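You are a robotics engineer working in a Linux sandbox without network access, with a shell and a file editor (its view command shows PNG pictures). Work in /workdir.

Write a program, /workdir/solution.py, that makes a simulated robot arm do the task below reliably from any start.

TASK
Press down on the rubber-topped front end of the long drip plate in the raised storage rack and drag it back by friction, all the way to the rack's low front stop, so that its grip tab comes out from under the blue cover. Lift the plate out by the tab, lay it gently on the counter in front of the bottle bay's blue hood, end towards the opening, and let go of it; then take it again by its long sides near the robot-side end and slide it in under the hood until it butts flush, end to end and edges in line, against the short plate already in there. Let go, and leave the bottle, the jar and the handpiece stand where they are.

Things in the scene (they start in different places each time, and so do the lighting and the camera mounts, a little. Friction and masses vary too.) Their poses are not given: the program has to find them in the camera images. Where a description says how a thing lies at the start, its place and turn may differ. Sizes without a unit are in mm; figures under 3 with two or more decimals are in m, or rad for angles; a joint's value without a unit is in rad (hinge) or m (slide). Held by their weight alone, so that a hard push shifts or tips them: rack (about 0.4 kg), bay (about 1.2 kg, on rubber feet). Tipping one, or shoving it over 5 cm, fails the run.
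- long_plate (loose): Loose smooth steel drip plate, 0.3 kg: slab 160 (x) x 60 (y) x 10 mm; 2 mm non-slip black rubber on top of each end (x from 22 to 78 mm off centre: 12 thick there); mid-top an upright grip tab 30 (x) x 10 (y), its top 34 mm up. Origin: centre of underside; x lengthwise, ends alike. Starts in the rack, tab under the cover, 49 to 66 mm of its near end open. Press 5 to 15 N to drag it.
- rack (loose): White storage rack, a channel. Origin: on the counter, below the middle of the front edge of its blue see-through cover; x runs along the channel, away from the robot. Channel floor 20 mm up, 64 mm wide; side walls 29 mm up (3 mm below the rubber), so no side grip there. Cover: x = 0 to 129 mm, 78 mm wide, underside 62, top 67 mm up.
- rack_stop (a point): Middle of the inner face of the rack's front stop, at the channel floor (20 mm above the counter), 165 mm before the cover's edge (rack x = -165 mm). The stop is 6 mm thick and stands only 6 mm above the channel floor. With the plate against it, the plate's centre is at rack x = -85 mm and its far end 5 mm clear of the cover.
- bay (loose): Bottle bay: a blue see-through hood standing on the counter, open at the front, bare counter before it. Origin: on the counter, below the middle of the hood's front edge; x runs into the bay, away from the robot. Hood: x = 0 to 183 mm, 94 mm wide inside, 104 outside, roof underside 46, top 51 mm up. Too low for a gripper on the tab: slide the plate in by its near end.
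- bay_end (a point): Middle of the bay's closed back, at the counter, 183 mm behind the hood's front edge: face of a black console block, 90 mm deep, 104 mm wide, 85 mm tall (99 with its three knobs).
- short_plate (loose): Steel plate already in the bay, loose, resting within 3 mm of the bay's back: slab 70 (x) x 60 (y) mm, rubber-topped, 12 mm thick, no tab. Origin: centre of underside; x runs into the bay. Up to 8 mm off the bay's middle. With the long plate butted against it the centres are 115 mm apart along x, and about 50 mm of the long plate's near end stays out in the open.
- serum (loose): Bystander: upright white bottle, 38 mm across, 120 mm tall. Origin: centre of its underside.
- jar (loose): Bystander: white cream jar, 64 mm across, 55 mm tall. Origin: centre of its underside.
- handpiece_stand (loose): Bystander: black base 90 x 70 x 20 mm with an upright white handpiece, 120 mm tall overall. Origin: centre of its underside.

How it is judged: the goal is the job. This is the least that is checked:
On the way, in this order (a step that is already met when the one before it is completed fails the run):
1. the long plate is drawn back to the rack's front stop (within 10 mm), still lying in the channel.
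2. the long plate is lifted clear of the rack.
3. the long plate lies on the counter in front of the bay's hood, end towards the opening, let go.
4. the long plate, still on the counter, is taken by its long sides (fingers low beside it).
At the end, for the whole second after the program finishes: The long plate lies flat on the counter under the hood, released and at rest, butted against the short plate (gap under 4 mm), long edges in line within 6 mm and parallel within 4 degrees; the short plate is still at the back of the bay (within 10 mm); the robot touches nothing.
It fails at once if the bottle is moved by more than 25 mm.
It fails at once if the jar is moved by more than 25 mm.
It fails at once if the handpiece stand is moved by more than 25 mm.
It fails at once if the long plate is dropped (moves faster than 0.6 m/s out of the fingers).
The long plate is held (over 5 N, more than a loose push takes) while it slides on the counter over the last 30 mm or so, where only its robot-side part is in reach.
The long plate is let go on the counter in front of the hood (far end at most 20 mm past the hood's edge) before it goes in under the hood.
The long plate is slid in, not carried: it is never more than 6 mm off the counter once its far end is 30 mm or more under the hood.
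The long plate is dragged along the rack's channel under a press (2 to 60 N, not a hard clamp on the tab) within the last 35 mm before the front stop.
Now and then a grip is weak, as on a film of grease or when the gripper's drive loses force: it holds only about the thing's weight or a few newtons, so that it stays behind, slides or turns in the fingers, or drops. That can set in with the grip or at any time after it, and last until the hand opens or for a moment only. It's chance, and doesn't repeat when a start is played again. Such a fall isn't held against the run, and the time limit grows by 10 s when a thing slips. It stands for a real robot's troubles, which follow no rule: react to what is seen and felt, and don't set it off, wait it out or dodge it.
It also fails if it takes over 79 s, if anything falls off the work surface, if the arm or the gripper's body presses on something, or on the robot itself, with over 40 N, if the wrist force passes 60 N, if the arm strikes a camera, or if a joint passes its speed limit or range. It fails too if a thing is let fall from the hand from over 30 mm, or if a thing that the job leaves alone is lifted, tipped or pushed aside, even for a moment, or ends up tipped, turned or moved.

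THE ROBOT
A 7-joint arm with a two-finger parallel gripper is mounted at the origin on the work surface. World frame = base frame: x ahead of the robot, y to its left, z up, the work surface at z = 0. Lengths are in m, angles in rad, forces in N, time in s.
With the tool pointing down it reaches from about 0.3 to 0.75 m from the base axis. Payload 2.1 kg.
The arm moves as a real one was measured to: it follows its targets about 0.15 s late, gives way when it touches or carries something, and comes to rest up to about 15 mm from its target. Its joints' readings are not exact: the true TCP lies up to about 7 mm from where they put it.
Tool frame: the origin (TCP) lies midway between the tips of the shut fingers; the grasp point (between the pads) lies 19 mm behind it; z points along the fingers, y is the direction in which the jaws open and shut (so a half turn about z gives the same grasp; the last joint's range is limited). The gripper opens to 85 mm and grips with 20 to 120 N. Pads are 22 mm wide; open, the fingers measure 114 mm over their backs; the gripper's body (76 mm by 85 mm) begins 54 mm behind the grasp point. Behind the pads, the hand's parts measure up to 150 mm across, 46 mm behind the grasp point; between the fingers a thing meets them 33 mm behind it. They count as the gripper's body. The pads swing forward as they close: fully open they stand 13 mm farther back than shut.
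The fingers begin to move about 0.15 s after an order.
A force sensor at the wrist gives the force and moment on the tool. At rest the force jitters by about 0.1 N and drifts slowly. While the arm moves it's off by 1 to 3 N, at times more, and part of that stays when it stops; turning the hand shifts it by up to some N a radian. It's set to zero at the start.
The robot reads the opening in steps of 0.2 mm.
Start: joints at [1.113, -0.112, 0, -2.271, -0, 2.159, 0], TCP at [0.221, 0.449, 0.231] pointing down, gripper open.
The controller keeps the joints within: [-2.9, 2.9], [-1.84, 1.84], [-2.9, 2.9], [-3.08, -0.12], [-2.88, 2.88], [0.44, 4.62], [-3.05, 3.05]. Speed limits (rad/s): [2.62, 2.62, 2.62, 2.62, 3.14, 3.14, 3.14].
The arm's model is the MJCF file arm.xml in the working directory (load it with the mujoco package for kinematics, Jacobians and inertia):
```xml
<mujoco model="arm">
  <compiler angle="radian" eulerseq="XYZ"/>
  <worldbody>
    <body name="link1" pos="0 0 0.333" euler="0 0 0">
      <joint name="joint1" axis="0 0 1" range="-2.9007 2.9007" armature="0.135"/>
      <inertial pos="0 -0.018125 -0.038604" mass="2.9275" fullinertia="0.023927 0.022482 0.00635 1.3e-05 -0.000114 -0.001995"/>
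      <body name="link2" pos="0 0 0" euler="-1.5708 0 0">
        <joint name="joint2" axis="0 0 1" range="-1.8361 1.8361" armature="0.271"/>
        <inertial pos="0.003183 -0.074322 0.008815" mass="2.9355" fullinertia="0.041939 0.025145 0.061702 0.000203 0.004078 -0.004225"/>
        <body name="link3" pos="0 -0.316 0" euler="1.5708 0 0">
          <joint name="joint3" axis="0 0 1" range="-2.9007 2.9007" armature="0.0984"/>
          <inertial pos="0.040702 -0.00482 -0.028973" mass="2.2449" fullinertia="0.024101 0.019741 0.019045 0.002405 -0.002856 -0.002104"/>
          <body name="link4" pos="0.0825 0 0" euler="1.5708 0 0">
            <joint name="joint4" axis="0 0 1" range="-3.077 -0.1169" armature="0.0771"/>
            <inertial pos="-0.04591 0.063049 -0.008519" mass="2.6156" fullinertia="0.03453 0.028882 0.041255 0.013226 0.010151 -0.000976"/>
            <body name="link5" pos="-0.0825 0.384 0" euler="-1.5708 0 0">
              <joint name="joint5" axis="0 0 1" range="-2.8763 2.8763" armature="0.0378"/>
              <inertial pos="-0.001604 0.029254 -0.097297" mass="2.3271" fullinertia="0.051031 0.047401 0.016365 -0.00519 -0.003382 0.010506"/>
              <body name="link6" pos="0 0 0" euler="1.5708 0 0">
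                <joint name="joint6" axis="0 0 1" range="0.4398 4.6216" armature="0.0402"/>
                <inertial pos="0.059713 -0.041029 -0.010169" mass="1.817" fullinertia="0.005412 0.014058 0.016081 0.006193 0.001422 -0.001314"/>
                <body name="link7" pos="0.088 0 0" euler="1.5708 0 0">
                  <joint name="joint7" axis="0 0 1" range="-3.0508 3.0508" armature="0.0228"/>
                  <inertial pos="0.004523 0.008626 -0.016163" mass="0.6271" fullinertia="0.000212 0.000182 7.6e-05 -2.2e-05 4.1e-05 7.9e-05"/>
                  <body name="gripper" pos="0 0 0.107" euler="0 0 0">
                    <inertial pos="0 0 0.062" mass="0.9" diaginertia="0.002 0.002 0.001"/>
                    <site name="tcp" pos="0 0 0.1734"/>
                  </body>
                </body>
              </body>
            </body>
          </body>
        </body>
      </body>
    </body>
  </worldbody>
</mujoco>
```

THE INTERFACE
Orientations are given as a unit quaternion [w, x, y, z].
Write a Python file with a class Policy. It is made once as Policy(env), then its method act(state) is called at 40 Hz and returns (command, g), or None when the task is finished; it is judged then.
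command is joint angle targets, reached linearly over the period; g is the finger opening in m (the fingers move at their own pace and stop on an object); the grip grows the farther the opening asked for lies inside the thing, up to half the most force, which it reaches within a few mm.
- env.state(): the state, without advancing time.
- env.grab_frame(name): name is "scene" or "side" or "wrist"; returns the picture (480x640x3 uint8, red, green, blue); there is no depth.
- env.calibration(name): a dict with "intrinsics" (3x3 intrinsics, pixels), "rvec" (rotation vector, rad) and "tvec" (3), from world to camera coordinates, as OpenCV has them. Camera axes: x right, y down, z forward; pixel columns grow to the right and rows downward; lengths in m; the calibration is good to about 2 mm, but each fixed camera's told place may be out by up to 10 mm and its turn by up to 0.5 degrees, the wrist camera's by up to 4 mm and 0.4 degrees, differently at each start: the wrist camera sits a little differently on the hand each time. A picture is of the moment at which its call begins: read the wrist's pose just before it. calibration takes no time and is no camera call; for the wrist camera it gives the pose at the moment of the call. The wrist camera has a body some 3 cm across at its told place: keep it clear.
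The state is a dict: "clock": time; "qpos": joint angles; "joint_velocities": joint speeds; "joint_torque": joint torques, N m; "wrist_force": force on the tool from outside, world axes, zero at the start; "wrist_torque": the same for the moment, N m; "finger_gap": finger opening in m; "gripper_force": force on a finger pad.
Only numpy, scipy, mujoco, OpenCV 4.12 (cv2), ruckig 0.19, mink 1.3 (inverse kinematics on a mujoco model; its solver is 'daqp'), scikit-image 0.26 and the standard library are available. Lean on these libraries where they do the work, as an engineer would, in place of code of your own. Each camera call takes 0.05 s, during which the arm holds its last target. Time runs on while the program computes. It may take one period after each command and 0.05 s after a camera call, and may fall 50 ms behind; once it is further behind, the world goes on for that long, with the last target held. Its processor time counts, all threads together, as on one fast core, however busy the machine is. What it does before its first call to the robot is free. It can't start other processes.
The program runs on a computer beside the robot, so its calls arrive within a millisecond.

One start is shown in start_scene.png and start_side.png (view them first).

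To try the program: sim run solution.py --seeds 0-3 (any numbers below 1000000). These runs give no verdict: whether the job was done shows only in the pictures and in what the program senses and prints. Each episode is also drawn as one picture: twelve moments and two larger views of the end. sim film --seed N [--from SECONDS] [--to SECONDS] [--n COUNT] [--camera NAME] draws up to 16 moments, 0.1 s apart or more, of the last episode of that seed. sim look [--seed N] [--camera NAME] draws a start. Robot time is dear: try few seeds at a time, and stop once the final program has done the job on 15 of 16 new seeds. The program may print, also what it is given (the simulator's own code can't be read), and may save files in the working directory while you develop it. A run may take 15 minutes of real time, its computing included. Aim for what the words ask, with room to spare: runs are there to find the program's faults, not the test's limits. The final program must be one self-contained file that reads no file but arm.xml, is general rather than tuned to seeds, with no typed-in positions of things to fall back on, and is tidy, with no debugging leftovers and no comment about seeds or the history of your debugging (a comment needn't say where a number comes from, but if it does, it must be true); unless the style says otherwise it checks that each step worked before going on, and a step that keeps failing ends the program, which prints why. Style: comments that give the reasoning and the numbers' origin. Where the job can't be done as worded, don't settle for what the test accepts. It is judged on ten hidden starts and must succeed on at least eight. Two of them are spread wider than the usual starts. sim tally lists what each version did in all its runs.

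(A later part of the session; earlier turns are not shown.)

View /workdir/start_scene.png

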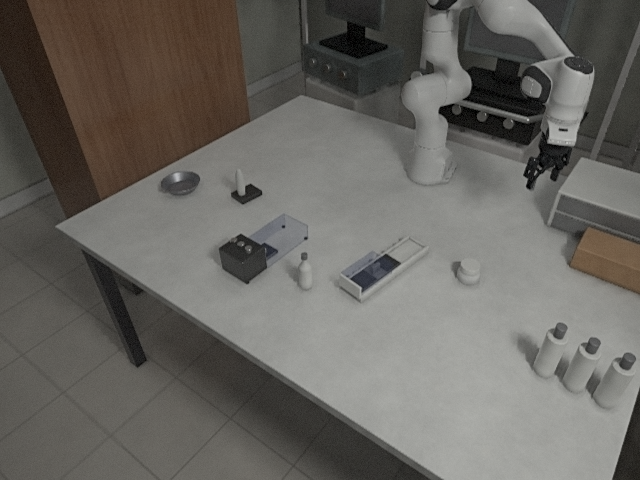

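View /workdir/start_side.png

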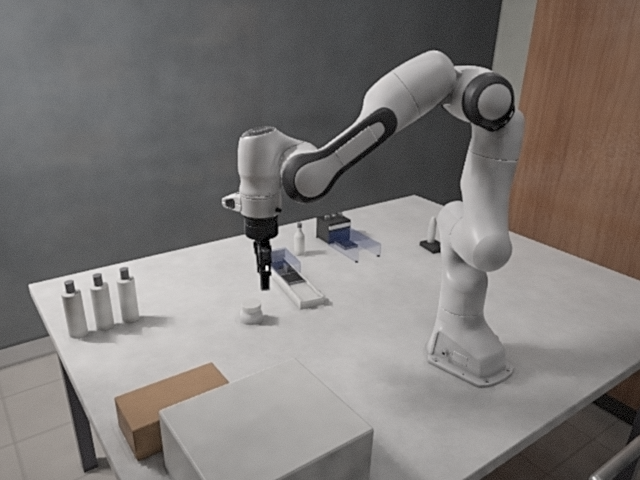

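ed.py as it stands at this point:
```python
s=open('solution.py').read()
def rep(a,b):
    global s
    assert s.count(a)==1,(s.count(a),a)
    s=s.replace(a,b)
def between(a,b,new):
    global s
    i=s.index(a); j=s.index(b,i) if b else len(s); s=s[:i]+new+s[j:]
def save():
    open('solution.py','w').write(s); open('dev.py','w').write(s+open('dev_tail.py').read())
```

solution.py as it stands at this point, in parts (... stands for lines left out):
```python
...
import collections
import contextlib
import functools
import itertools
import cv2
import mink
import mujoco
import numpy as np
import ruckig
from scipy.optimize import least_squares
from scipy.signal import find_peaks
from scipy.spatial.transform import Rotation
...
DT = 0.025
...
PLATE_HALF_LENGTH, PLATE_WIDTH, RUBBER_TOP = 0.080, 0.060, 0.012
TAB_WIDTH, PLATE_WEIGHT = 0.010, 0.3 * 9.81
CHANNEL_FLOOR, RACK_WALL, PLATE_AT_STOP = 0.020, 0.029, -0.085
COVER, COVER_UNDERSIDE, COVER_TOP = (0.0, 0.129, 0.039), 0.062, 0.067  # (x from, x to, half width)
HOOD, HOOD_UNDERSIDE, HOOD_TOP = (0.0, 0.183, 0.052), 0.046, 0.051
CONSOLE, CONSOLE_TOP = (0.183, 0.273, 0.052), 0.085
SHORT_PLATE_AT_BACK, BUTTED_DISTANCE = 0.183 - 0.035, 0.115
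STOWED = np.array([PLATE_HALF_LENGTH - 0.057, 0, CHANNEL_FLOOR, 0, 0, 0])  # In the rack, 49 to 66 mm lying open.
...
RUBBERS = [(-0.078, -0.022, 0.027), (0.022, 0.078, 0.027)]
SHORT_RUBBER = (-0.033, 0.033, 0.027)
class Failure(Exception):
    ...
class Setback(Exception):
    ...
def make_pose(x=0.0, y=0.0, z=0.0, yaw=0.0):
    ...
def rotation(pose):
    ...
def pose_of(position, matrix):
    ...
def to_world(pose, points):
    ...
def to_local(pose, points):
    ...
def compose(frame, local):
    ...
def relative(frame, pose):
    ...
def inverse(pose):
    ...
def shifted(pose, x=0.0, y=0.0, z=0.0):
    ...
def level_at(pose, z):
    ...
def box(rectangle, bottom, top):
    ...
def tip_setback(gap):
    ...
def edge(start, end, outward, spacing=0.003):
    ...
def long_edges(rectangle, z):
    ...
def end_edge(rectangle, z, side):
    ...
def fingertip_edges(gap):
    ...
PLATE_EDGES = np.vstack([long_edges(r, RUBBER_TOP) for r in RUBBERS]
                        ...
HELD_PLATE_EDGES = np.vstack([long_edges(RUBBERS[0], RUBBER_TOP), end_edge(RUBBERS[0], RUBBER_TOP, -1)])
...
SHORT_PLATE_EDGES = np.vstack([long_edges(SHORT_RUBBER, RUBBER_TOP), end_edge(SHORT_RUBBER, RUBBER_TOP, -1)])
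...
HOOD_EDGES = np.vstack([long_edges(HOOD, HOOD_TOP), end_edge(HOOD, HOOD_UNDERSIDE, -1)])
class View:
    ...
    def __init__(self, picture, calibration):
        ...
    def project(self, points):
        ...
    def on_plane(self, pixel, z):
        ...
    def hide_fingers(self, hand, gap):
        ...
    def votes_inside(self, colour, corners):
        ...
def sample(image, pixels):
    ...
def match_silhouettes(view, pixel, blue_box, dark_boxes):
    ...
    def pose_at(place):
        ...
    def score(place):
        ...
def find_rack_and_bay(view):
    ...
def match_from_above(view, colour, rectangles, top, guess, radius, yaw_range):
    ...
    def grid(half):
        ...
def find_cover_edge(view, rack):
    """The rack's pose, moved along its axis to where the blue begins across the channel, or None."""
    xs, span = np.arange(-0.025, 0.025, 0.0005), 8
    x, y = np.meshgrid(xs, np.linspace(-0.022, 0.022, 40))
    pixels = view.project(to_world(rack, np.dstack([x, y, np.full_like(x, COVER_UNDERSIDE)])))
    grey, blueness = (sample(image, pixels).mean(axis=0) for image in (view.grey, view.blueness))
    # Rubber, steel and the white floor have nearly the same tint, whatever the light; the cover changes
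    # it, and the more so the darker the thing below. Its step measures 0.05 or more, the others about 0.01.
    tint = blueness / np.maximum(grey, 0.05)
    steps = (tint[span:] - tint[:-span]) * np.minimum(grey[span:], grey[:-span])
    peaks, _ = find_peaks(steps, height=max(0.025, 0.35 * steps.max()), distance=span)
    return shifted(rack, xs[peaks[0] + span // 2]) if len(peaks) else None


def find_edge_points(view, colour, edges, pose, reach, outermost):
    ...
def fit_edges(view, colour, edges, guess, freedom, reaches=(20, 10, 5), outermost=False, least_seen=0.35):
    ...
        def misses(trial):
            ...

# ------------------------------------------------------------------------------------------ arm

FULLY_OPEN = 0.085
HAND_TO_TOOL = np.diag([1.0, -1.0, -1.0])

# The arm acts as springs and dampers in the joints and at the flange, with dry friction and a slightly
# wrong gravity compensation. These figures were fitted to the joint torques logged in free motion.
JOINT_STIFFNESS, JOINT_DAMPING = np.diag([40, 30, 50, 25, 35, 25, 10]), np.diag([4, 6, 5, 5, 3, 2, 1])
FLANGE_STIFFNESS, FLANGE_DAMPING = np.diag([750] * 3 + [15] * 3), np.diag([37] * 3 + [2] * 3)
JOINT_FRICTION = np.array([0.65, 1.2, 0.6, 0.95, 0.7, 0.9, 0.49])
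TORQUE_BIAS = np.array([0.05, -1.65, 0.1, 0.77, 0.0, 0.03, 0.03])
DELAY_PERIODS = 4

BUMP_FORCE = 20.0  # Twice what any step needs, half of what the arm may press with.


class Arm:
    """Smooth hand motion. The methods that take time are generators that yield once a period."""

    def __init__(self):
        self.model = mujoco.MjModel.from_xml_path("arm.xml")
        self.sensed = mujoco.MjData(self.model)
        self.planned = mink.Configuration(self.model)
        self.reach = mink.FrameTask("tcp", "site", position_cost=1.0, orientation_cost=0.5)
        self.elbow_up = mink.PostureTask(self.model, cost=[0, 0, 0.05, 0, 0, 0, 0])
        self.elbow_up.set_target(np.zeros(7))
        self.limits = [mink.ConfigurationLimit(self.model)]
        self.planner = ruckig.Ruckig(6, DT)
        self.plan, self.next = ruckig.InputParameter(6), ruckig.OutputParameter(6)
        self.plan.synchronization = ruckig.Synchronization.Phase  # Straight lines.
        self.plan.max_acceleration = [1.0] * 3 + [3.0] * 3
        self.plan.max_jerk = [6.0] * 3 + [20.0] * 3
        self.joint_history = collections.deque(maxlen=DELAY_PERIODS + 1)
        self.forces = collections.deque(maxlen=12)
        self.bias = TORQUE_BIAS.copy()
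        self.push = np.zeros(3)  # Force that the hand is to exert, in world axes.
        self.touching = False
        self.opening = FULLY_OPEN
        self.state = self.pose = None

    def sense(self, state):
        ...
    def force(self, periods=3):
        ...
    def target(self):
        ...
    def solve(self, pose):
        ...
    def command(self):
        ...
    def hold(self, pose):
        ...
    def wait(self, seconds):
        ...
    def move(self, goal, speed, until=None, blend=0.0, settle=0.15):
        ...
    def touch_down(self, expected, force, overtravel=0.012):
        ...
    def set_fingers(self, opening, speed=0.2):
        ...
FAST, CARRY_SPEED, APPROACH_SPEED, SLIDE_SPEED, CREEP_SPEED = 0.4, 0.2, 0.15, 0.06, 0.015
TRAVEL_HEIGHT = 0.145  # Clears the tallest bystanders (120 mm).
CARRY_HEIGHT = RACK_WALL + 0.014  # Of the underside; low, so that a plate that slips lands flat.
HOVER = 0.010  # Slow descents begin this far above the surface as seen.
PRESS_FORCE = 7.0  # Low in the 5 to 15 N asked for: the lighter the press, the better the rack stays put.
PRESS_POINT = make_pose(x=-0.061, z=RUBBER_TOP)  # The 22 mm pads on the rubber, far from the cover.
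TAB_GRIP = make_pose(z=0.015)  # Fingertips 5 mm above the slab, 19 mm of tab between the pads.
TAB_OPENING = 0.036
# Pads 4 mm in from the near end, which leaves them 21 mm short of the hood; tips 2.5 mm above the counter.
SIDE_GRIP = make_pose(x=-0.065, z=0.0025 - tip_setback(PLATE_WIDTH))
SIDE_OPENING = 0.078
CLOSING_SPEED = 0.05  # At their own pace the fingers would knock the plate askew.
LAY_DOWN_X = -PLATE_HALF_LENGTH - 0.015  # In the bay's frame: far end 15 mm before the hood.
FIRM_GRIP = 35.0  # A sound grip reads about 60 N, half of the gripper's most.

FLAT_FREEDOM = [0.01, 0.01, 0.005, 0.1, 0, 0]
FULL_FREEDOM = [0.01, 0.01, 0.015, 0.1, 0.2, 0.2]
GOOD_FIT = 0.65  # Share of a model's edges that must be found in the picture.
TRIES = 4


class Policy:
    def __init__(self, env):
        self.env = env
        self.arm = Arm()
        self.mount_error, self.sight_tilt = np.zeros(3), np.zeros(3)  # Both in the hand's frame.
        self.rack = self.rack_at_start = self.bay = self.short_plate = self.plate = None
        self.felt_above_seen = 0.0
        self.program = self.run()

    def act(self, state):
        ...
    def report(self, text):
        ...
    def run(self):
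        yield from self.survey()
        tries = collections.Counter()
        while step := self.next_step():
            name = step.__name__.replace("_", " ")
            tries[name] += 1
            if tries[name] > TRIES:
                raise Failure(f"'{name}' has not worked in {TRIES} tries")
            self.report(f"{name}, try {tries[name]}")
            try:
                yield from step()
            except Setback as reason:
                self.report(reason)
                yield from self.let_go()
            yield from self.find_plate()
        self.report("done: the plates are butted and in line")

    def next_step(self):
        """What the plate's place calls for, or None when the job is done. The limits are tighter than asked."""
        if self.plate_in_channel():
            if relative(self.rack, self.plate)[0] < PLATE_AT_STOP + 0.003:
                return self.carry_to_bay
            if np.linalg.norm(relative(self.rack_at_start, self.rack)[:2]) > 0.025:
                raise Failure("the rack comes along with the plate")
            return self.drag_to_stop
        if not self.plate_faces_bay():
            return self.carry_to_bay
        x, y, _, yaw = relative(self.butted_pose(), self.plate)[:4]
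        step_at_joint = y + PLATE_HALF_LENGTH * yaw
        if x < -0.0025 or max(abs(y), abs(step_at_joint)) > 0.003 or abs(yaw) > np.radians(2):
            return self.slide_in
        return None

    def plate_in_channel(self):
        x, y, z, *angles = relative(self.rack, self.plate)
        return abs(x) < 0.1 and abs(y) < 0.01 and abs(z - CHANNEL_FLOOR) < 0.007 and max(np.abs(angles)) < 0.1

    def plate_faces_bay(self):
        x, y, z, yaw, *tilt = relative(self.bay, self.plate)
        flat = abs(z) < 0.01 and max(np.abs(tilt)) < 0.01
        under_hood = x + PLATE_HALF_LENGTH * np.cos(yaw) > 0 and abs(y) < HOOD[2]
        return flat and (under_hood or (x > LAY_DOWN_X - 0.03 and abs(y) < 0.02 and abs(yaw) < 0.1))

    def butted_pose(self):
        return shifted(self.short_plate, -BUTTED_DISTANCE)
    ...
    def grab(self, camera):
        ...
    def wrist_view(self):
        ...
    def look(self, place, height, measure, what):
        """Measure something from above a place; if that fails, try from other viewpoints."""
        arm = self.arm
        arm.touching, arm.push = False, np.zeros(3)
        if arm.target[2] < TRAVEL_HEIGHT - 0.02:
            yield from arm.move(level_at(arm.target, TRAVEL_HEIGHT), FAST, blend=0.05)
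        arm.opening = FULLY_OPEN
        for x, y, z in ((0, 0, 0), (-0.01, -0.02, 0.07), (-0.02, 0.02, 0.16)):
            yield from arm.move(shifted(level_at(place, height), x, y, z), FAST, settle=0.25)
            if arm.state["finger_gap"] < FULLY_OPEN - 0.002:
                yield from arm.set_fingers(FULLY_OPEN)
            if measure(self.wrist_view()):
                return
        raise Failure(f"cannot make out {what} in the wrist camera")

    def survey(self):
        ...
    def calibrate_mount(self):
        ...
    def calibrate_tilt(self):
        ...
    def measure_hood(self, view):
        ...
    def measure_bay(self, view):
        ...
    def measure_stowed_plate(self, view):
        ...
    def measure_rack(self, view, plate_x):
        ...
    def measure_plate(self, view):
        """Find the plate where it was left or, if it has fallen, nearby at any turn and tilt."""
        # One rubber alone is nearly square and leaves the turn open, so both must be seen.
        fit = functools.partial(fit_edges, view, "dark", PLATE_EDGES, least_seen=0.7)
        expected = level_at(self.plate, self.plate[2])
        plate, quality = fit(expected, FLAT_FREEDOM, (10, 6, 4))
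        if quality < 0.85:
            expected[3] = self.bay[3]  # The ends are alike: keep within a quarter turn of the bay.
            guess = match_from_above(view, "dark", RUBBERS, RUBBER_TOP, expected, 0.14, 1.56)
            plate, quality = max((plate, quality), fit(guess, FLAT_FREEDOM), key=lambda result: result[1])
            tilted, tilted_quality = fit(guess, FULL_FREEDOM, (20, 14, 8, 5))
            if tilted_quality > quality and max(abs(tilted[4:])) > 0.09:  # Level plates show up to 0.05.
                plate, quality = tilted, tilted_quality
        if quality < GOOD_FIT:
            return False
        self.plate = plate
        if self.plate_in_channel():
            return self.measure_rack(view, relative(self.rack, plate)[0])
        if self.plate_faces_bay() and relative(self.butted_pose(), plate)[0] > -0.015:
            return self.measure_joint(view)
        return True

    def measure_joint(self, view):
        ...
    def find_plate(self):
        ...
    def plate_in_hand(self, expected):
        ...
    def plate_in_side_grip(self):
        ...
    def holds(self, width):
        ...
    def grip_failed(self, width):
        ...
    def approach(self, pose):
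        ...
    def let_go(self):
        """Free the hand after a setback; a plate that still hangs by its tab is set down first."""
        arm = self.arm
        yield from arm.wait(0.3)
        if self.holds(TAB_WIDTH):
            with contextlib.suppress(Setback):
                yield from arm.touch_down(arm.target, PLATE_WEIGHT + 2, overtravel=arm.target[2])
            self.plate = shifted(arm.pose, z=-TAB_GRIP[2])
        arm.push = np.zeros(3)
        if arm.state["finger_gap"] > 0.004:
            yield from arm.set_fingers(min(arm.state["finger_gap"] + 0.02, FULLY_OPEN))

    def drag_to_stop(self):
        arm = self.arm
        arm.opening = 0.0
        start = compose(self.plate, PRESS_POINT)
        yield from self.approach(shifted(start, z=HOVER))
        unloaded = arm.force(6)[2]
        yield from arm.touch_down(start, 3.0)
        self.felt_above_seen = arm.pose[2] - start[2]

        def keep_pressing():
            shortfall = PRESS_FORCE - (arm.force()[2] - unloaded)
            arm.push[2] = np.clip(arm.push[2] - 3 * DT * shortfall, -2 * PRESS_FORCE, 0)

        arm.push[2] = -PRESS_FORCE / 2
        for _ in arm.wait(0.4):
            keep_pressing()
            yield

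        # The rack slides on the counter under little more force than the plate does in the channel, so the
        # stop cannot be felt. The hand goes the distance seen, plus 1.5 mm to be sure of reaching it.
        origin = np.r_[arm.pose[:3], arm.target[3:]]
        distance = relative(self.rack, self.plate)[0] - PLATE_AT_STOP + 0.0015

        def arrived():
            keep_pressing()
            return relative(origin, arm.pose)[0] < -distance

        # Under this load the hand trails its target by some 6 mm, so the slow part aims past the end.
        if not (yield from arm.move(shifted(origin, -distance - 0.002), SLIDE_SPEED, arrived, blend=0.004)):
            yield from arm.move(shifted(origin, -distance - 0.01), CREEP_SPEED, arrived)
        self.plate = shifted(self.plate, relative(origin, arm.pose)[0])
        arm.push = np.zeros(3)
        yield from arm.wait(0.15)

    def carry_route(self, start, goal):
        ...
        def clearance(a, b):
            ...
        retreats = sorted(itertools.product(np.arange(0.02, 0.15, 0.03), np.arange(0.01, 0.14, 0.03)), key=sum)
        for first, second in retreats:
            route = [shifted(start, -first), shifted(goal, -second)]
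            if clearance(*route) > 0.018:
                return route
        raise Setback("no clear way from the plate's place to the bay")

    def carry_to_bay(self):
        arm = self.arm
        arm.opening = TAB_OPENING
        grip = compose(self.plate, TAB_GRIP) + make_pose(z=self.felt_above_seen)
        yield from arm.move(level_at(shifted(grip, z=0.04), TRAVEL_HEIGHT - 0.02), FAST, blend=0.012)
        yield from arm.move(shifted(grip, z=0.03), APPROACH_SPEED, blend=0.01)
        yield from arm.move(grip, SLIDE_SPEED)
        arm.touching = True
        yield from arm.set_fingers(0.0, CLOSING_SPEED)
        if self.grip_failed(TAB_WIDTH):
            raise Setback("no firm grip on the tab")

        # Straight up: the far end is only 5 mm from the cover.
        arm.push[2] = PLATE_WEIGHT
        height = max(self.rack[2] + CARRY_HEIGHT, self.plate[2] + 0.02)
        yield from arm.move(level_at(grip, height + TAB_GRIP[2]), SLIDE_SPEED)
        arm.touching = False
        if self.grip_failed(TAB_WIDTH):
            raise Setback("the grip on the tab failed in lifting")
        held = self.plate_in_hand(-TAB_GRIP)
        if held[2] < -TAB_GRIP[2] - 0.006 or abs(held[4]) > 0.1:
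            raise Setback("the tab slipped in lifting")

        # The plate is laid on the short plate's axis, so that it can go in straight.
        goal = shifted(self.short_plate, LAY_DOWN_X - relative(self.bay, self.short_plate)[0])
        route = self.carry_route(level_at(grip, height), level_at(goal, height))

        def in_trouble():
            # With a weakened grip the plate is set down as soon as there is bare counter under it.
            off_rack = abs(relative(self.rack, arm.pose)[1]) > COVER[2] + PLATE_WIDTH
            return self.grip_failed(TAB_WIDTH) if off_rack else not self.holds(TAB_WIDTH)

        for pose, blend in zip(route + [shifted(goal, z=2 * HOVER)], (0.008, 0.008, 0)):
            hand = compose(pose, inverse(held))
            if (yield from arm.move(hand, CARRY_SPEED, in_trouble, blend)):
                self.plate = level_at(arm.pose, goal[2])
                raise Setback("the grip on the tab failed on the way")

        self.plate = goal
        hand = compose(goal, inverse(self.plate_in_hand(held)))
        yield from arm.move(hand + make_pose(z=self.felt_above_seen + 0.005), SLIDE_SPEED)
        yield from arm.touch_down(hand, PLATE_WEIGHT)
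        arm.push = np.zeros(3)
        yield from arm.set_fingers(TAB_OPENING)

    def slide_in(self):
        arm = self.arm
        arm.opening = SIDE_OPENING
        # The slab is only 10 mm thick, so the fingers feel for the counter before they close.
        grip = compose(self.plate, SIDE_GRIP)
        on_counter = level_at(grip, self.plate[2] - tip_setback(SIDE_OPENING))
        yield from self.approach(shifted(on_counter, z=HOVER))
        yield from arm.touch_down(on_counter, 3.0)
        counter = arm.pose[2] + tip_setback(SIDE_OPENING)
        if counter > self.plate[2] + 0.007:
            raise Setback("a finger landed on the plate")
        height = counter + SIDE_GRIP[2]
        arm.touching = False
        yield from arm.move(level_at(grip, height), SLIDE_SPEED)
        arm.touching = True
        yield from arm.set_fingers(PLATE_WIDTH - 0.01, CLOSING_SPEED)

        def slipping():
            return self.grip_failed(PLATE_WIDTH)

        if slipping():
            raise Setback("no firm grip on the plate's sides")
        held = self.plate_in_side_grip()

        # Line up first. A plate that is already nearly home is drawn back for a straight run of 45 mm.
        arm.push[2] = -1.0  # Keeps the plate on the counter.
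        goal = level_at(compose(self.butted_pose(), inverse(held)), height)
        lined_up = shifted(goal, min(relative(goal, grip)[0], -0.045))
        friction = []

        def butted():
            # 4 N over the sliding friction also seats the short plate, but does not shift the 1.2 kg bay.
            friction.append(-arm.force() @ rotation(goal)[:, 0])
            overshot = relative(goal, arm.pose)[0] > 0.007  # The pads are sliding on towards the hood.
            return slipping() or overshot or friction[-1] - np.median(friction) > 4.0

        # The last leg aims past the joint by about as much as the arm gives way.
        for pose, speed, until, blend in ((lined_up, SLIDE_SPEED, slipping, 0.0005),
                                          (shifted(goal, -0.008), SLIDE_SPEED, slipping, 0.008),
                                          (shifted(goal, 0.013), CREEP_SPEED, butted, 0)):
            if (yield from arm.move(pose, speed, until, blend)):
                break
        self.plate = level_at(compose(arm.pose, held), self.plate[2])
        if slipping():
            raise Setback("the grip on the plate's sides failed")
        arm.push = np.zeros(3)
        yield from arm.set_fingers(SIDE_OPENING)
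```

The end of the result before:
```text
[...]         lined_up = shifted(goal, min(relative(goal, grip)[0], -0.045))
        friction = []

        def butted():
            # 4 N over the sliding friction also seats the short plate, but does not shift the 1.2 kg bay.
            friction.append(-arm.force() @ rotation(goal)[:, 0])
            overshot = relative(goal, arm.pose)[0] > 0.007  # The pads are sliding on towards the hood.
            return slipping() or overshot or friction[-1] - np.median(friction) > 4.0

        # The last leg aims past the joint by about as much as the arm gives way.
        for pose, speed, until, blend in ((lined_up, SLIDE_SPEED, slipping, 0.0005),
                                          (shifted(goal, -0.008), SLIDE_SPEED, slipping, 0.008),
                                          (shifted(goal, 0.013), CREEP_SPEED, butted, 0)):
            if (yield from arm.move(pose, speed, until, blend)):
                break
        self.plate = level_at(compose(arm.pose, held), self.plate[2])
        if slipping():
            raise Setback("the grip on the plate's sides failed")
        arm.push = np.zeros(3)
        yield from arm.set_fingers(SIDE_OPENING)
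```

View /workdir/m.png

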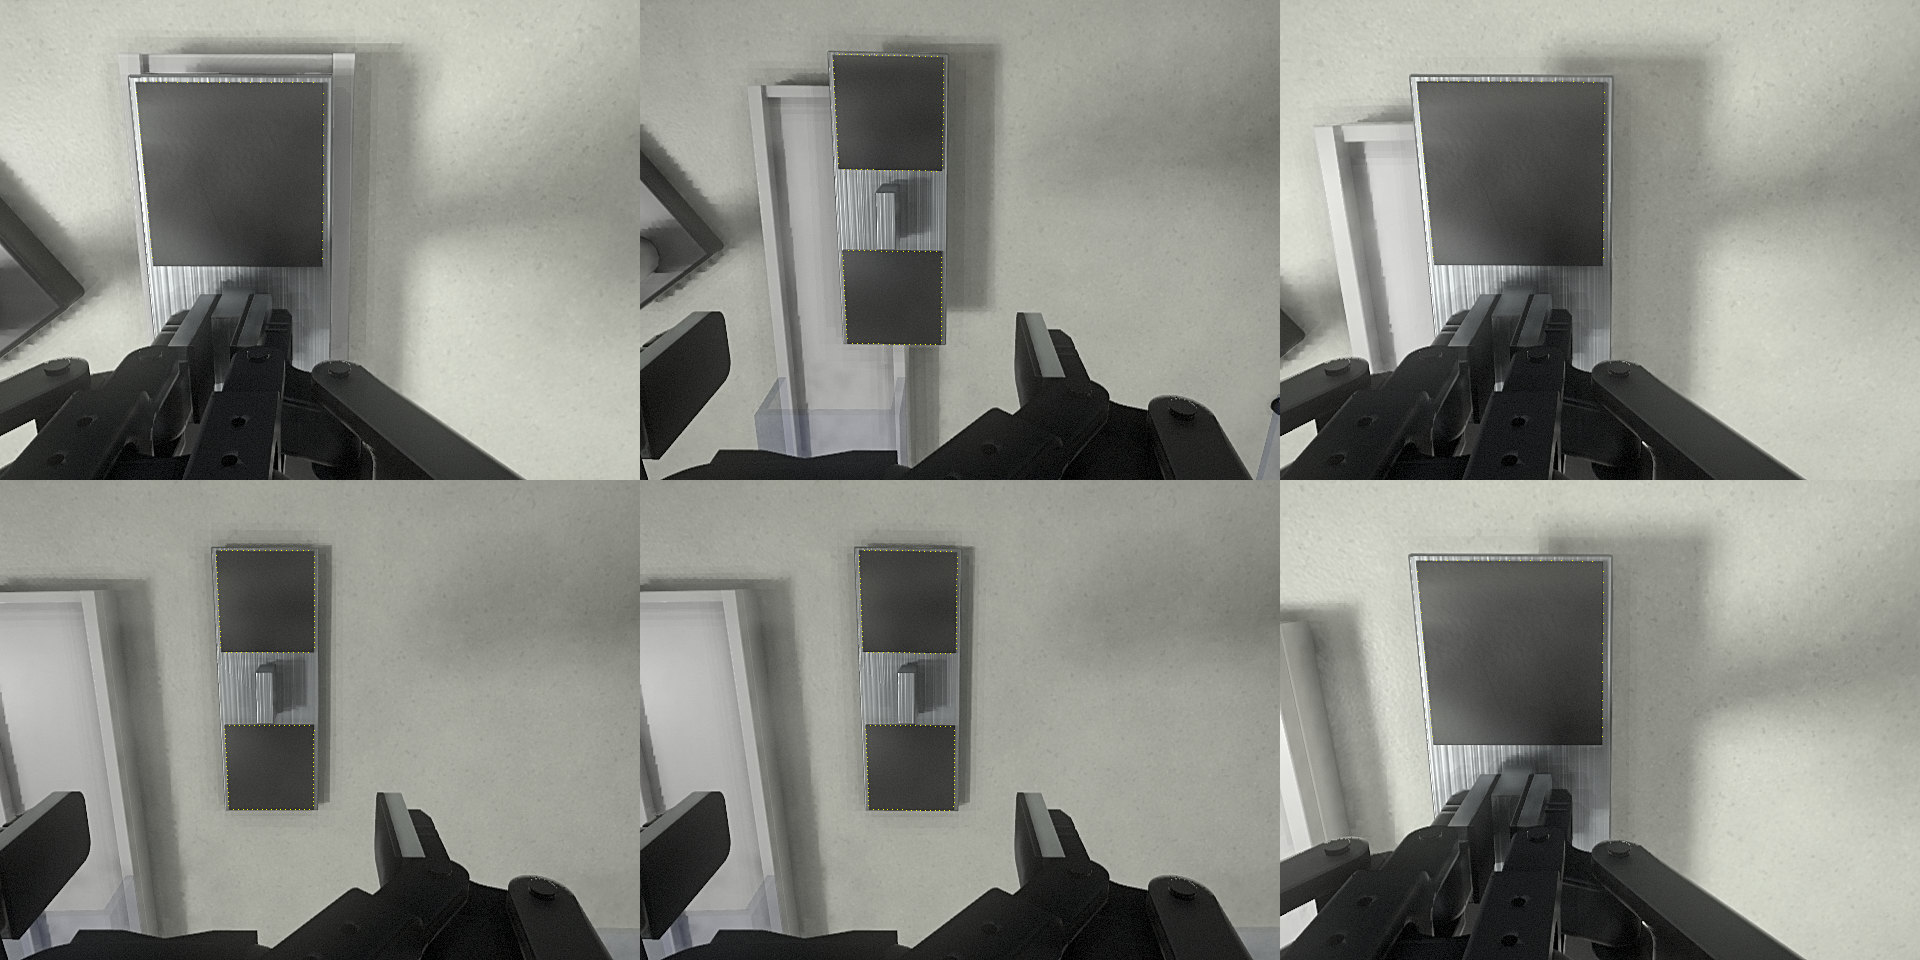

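```bash
cd /workdir; python - <<'E'
import pickle
log=pickle.load(open('d/r77716.pkl','rb'))[0]
print([(round(l['clock'],1),round(l['finger_gap']*1e3,1),round(l['gripper_force'])) for l in log[::12] if 22<l['clock']<27.5 or 31<l['clock']<33])
from ed import *
rep("TRIES = 4","TRIES = 5")
rep("mink.ConfigurationLimit(self.model)","mink.ConfigurationLimit(self.model, min_distance_from_limits=0.03)")
rep('''

class Arm:''','''

def within_reach(pose):
    """The hand pose, drawn back along its own axis if the elbow would have to be nearly straight."""
    # From arm.xml: the wrist is 88 mm inside and 280 mm above the TCP, the shoulder 333 mm up,
    # and the two are at most 719 mm apart.
    farthest = 0.088 + np.sqrt(0.68 ** 2 - (pose[2] + 0.280 - 0.333) ** 2)
    return shifted(pose, min(0.0, farthest - np.hypot(*pose[:2])))


class Arm:''')
rep("arm.move(shifted(level_at(place, height), x, y, z), FAST","arm.move(within_reach(shifted(level_at(place, height), x, y, z)), FAST")
rep("# At their own pace the fingers would knock the plate askew.","# Slow, so that the pad that arrives first does not knock the plate askew.")
rep("These figures were fitted to the joint torques logged in free motion.","These figures are rounded from a fit to joint torques logged in free\n# motion, except for joint 5, which stood still there: its figures are estimates.")
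rep("Level plates show up to 0.05.","Level plates show up to 0.06.")
rep("Its step measures 0.05 or more, the others about 0.01.","Its step is about 0.05 or more, the others about 0.01.")
rep('''        self.report("done: the plates are butted and in line")
''','''        gap, offset, angle = self.joint_errors()
        self.report(f"done: gap {1e3 * gap:.1f} mm, edges in line to {1e3 * offset:.1f} mm "
                    f"and parallel to {np.degrees(angle):.1f} degrees")
''')
between("        x, y, _, yaw = relative(self.butted_pose()","    def plate_in_channel",'''        gap, offset, angle = self.joint_errors()
        return self.slide_in if gap > 0.0025 or offset > 0.003 or angle > np.radians(2) else None

    def joint_errors(self):
        """Gap, sideways offset (the worse of that at the plate's middle and at the joint) and angle."""
        x, y, _, yaw = relative(self.butted_pose(), self.plate)[:4]
        return max(-x, 0.0), max(abs(y), abs(y + PLATE_HALF_LENGTH * yaw)), abs(yaw)

''')
rep("    def plate_faces_bay(self):\n",'    def plate_faces_bay(self):\n        """Whether the plate lies flat on the counter, ready to be slid in or already partly in."""\n')
rep("    def drag_to_stop(self):\n",'    def drag_to_stop(self):\n        """Press the shut fingers on the near rubber and draw the plate to the front stop."""\n')
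rep("    def carry_to_bay(self):\n",'    def carry_to_bay(self):\n        """Lift the plate by its tab, wherever it lies, and lay it down before the hood."""\n')
rep("    def slide_in(self):\n",'    def slide_in(self):\n        """Take the plate by its long sides at the near end and slide it in until it butts."""\n')
rep("            self.plate = shifted(arm.pose, z=-TAB_GRIP[2])","            self.plate = shifted(arm.pose, z=-TAB_GRIP[2])")
rep("        self.plate = goal\n        hand = compose","        # A second look, in case the tab has turned between the pads: the plate is to land level.\n        self.plate = goal\n        hand = compose")
rep("self.felt_above_seen = 0.0","self.felt_above_seen = 0.0  # The camera's error in height, learnt by touching the rubber.")
rep("DELAY_PERIODS = 4","DELAY_PERIODS = 4  # One to reach a target, and the 75 ms that the same fit gave.")
rep("FLAT_FREEDOM = [0.01","# Expected errors of a first guess, for a thing lying level and for one that may be tilted.\nFLAT_FREEDOM = [0.01")
save()
E
sim run solution.py --seeds 2000-2007
```

```text
[(22.1, 8.6, 59), (22.4, 8.6, 59), (22.7, 8.6, 58), (23.0, 8.6, 58), (23.4, 8.6, 58), (23.7, 8.6, 58), (24.0, 8.6, 58), (24.3, 8.1, 65), (24.6, 8.1, 65), (24.9, 8.1, 65), (25.2, 8.1, 65), (25.5, 8.1, 65), (25.8, 8.1, 65), (26.1, 8.1, 65), (26.4, 8.1, 65), (26.7, 8.1, 65), (27.0, 8.1, 66), (27.3, 8.1, 66), (31.2, 30.0, 0), (31.5, 15.0, 0), (31.8, 8.6, 59), (32.1, 9.8, 8), (32.4, 9.8, 8), (32.7, 9.8, 15)]
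seed 2000: ran (35.41 s, 0.06 s of it while the program computed)
  peaks (forces smoothed over 0.04 s; joint_speed as a share of its limit): {'wrist_N': 11.61, 'joint_speed': 0.33}
  printed:
      7.3 s  drag to stop, try 1
     13.8 s  carry to bay, try 1
     24.2 s  slide in, try 1
     34.1 s  done: gap 0.0 mm, edges in line to 0.1 mm and parallel to 0.0 degrees
seed 2001: ran (33.35 s, 0.12 s of it while the program computed)
  peaks (forces smoothed over 0.04 s; joint_speed as a share of its limit): {'wrist_N': 10.34, 'joint_speed': 0.44}
  printed:
      6.2 s  drag to stop, try 1
     12.8 s  carry to bay, try 1
     22.3 s  slide in, try 1
     32.0 s  done: gap 0.0 mm, edges in line to 0.5 mm and parallel to 0.1 degrees
seed 2002: ran (34.68 s, 0.06 s of it while the program computed)
  peaks (forces smoothed over 0.04 s; joint_speed as a share of its limit): {'wrist_N': 10.18, 'joint_speed': 0.36}
  printed:
      6.5 s  drag to stop, try 1
     13.1 s  carry to bay, try 1
     23.5 s  slide in, try 1
     33.3 s  done: gap 0.6 mm, edges in line to 1.9 mm and parallel to 0.1 degrees
seed 2003: ran (35.08 s, 0.05 s of it while the program computed)
  peaks (forces smoothed over 0.04 s; joint_speed as a share of its limit): {'wrist_N': 11.17, 'joint_speed': 0.33}
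  printed:
      6.6 s  drag to stop, try 1
     13.0 s  carry to bay, try 1
     23.9 s  slide in, try 1
     33.7 s  done: gap 0.4 mm, edges in line to 1.2 mm and parallel to 0.0 degrees
seed 2004: ran (34.17 s, 0.07 s of it while the program computed)
  peaks (forces smoothed over 0.04 s; joint_speed as a share of its limit): {'wrist_N': 9.34, 'joint_speed': 0.44}
  printed:
      6.3 s  drag to stop, try 1
     12.9 s  carry to bay, try 1
     22.9 s  slide in, try 1
     32.8 s  done: gap 0.0 mm, edges in line to 0.7 mm and parallel to 0.1 degrees
seed 2005: ran (34.78 s, 0.11 s of it while the program computed)
  peaks (forces smoothed over 0.04 s; joint_speed as a share of its limit): {'wrist_N': 12.61, 'joint_speed': 0.41}
  printed:
      7.6 s  drag to stop, try 1
     14.5 s  carry to bay, try 1
     23.9 s  slide in, try 1
     33.4 s  done: gap 0.0 mm, edges in line to 1.1 mm and parallel to 0.1 degrees
seed 2006: ran (40.33 s, 0.08 s of it while the program computed)
  peaks (forces smoothed over 0.04 s; joint_speed as a share of its limit): {'wrist_N': 11.72, 'joint_speed': 0.43}
  printed:
      8.7 s  drag to stop, try 1
     15.4 s  carry to bay, try 1
     19.3 s  the grip on the tab failed in lifting
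     21.0 s  carry to bay, try 2
     29.8 s  slide in, try 1
     39.0 s  done: gap 0.0 mm, edges in line to 1.5 mm and parallel to 0.3 degrees
seed 2007: ran (33.51 s, 0.06 s of it while the program computed)
  peaks (forces smoothed over 0.04 s; joint_speed as a share of its limit): {'wrist_N': 11.58, 'joint_speed': 0.46}
  printed:
      6.1 s  drag to stop, try 1
     12.6 s  carry to bay, try 1
     22.4 s  slide in, try 1
     32.2 s  done: gap 0.4 mm, edges in line to 1.3 mm and parallel to 0.0 degrees
seed 2000 drawn, picture: /workdir/pics/film_36_2000.png
seed 2001 drawn, picture: /workdir/pics/film_36_2001.png
seed 2002 drawn, picture: /workdir/pics/film_36_2002.png
seed 2003 drawn, picture: /workdir/pics/film_36_2003.png
seed 2004 drawn, picture: /workdir/pics/film_36_2004.png
seed 2005 drawn, picture: /workdir/pics/film_36_2005.png
seed 2006 drawn, picture: /workdir/pics/film_36_2006.png
seed 2007 drawn, picture: /workdir/pics/film_36_2007.png
8 run
```

```bash
cd /workdir; python - <<'E'
import pickle
log=pickle.load(open('d/r77716.pkl','rb'))[0]
print([(round(l['clock'],2),round(l['finger_gap']*1e3,1),round(l['gripper_force'])) for l in log if 24.0<l['clock']<24.35])
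E
sim run solution.py --seeds 2008-2015 | grep -v drawn
```

View /workdir/pics/film_36_2006.png

```text
[(24.01, 8.6, 58), (24.03, 8.6, 58), (24.06, 8.9, 49), (24.08, 9.2, 31), (24.11, 9.2, 29), (24.13, 8.1, 60), (24.16, 8.1, 65), (24.18, 8.1, 65), (24.21, 8.1, 65), (24.23, 8.1, 65), (24.26, 8.1, 65), (24.28, 8.1, 65), (24.31, 8.1, 65), (24.33, 8.1, 65)]
seed 2008: ran (33.11 s, 0.06 s of it while the program computed)
  peaks (forces smoothed over 0.04 s; joint_speed as a share of its limit): {'wrist_N': 12.43, 'joint_speed': 0.44}
  printed:
      6.1 s  drag to stop, try 1
     12.7 s  carry to bay, try 1
     22.2 s  slide in, try 1
     31.8 s  done: gap 0.0 mm, edges in line to 0.7 mm and parallel to 0.1 degrees
seed 2009: ran (34.16 s, 0.08 s of it while the program computed)
  peaks (forces smoothed over 0.04 s; joint_speed as a share of its limit): {'wrist_N': 11.53, 'joint_speed': 0.45}
  printed:
      6.9 s  drag to stop, try 1
     13.5 s  carry to bay, try 1
     23.2 s  slide in, try 1
     32.8 s  done: gap 0.7 mm, edges in line to 1.2 mm and parallel to 0.1 degrees
seed 2010: ran (34.43 s, 0.05 s of it while the program computed)
  peaks (forces smoothed over 0.04 s; joint_speed as a share of its limit): {'wrist_N': 11.99, 'joint_speed': 0.49}
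  printed:
      6.6 s  drag to stop, try 1
     13.4 s  carry to bay, try 1
     23.3 s  slide in, try 1
     33.1 s  done: gap 0.0 mm, edges in line to 0.5 mm and parallel to 0.0 degrees
seed 2011: ran (32.96 s, 0.06 s of it while the program computed)
  peaks (forces smoothed over 0.04 s; joint_speed as a share of its limit): {'wrist_N': 12.08, 'joint_speed': 0.45}
  printed:
      6.7 s  drag to stop, try 1
     13.4 s  carry to bay, try 1
     21.9 s  slide in, try 1
     31.6 s  done: gap 0.0 mm, edges in line to 1.4 mm and parallel to 0.1 degrees
seed 2012: ran (35.38 s, 0.05 s of it while the program computed)
  peaks (forces smoothed over 0.04 s; joint_speed as a share of its limit): {'wrist_N': 9.38, 'joint_speed': 0.52}
  printed:
      7.2 s  drag to stop, try 1
     14.2 s  carry to bay, try 1
     24.3 s  slide in, try 1
     34.0 s  done: gap 0.0 mm, edges in line to 0.5 mm and parallel to 0.4 degrees
seed 2013: ran (32.7 s, 0.05 s of it while the program computed)
  peaks (forces smoothed over 0.04 s; joint_speed as a share of its limit): {'wrist_N': 12.14, 'joint_speed': 0.47}
  printed:
      6.0 s  drag to stop, try 1
     12.6 s  carry to bay, try 1
     21.7 s  slide in, try 1
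     31.4 s  done: gap 0.0 mm, edges in line to 0.4 mm and parallel to 0.1 degrees
seed 2014: ran (33.72 s, 0.07 s of it while the program computed)
  peaks (forces smoothed over 0.04 s; joint_speed as a share of its limit): {'wrist_N': 11.91, 'joint_speed': 0.46}
  printed:
      6.3 s  drag to stop, try 1
     13.1 s  carry to bay, try 1
     22.6 s  slide in, try 1
     32.4 s  done: gap 0.3 mm, edges in line to 0.6 mm and parallel to 0.2 degrees
seed 2015: ran (33.6 s, 0.07 s of it while the program computed)
  peaks (forces smoothed over 0.04 s; joint_speed as a share of its limit): {'wrist_N': 11.27, 'joint_speed': 0.45}
  printed:
      6.2 s  drag to stop, try 1
     13.0 s  carry to bay, try 1
     22.5 s  slide in, try 1
     32.2 s  done: gap 0.0 mm, edges in line to 0.1 mm and parallel to 0.0 degrees
8 run
```

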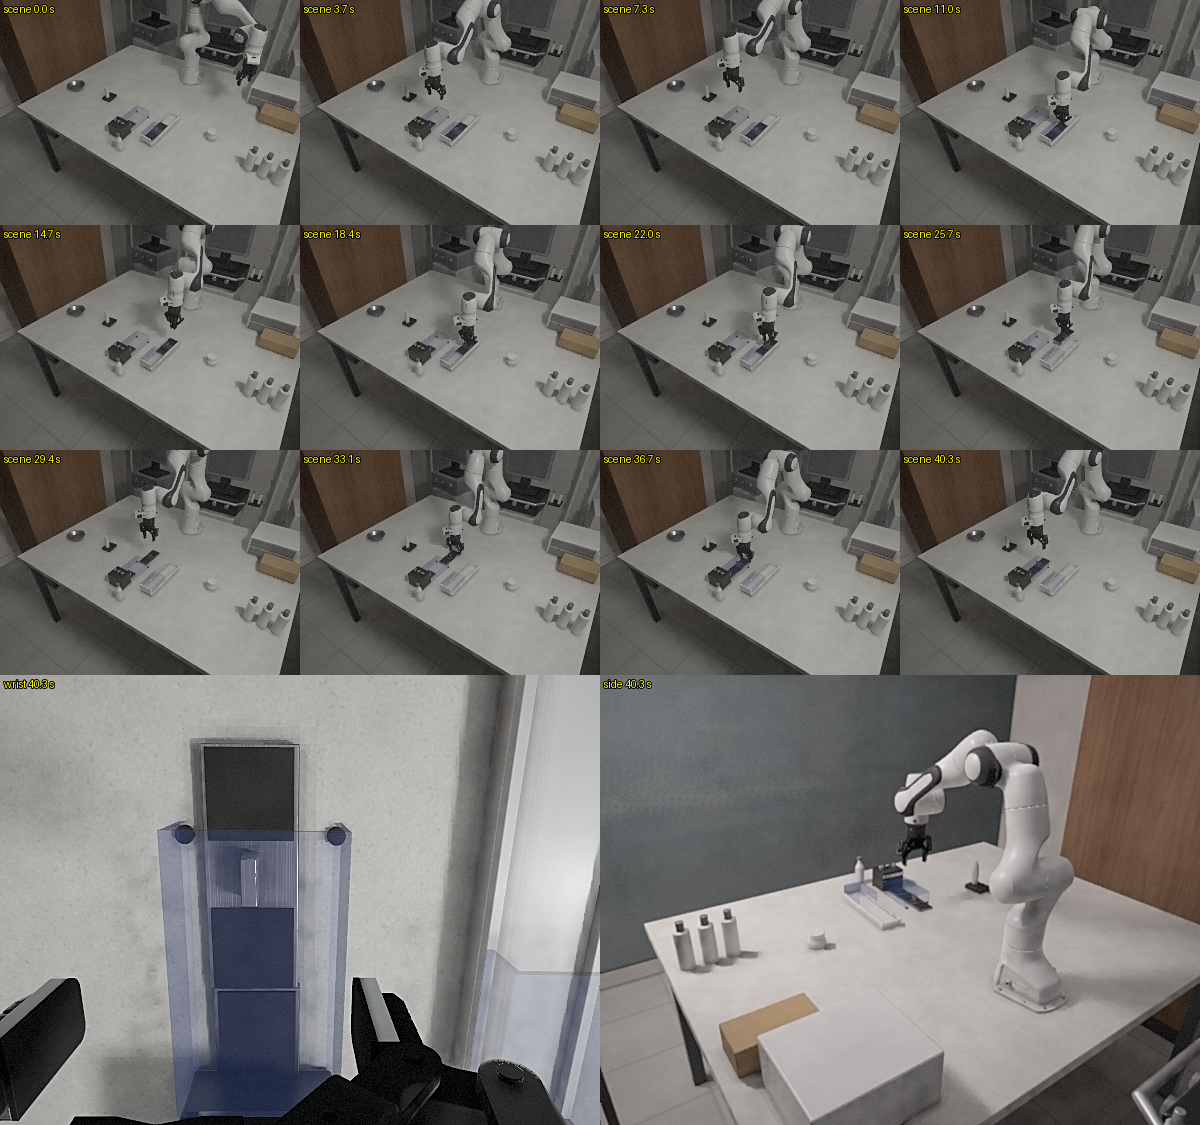

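```bash
cd /workdir; python - <<'E'
import cv2,glob,numpy as np
T=[]
for s in range(2000,2016):
    m=cv2.imread(glob.glob(f'pics/film_*_{s}.png')[0])
    a,b=m[:225,:300],m[450:675,900:1200]
    g=lambda x:cv2.cvtColor(x,cv2.COLOR_BGR2GRAY)
    d=cv2.resize(np.dstack([g(a),g(a),g(b)])[65:175,80:260],(400,260),interpolation=2)
    w=cv2.resize(m[710:1125,110:430],(200,260)); cv2.putText(w,str(s),(2,14),0,.5,(0,255,255)); T.append(np.hstack([w,d]))
T+=[T[0]*0]*2
cv2.imwrite('m.png',np.vstack([np.hstack(T[i:i+3]) for i in range(0,18,3)]))
E
sim tally | tail -40; grep -n -i "seed\|pickle\|open(" solution.py; awk 'length>120' solution.py; wc -l solution.py; sim film --seed 2006 --from 18.2 --to 19.7 --n 8 --camera wrist
```

View /workdir/m.png

```text
versions 1-1: 2 runs
version 2, p0.py: 10 runs, on seeds 2-11; peak wrist force 0 N, highest fall 0 mm, largest shift of a thing to be left alone 0 mm
version 3, p1.py: 2 runs, on seeds 0-1; peak wrist force 2 N, highest fall 0 mm, largest shift of a thing to be left alone 0 mm
version 4, dev.py: 1 runs, on seeds 0; peak wrist force 0 N, highest fall 0 mm, largest shift of a thing to be left alone 0 mm
version 5, dev.py: 1 runs, on seeds 0; peak wrist force 10 N, highest fall 0 mm, largest shift of a thing to be left alone 0 mm
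version 6, dev.py: 2 runs, on seeds 0-1; peak wrist force 12 N, highest fall 0 mm, largest shift of a thing to be left alone 0 mm
version 7, dev.py: 3 runs, on seeds 0,2-3; peak wrist force 12 N, highest fall 0 mm, largest shift of a thing to be left alone 0 mm
version 8, dev.py: 3 runs, on seeds 3-5; peak wrist force 11 N, highest fall 0 mm, largest shift of a thing to be left alone 0 mm
version 9, fa.py: 1 runs, on seeds 115; peak wrist force 12 N, highest fall 20 mm, largest shift of a thing to be left alone 0 mm
version 10, fb.py: 1 runs, on seeds 139; peak wrist force 11 N, highest fall 4 mm, largest shift of a thing to be left alone 0 mm
version 11, fc.py: 1 runs, on seeds 134; peak wrist force 14 N, highest fall 4 mm, largest shift of a thing to be left alone 0 mm
version 12, fd.py: 1 runs, on seeds 134; peak wrist force 14 N, highest fall 7 mm, largest shift of a thing to be left alone 0 mm
version 13, solution.py as it stands: 16 runs, on seeds 2000-2015; peak wrist force 13 N, highest fall 0 mm, largest shift of a thing to be left alone 19 mm
915 solution.py
picture: /workdir/pics/part_0_2006.png
```

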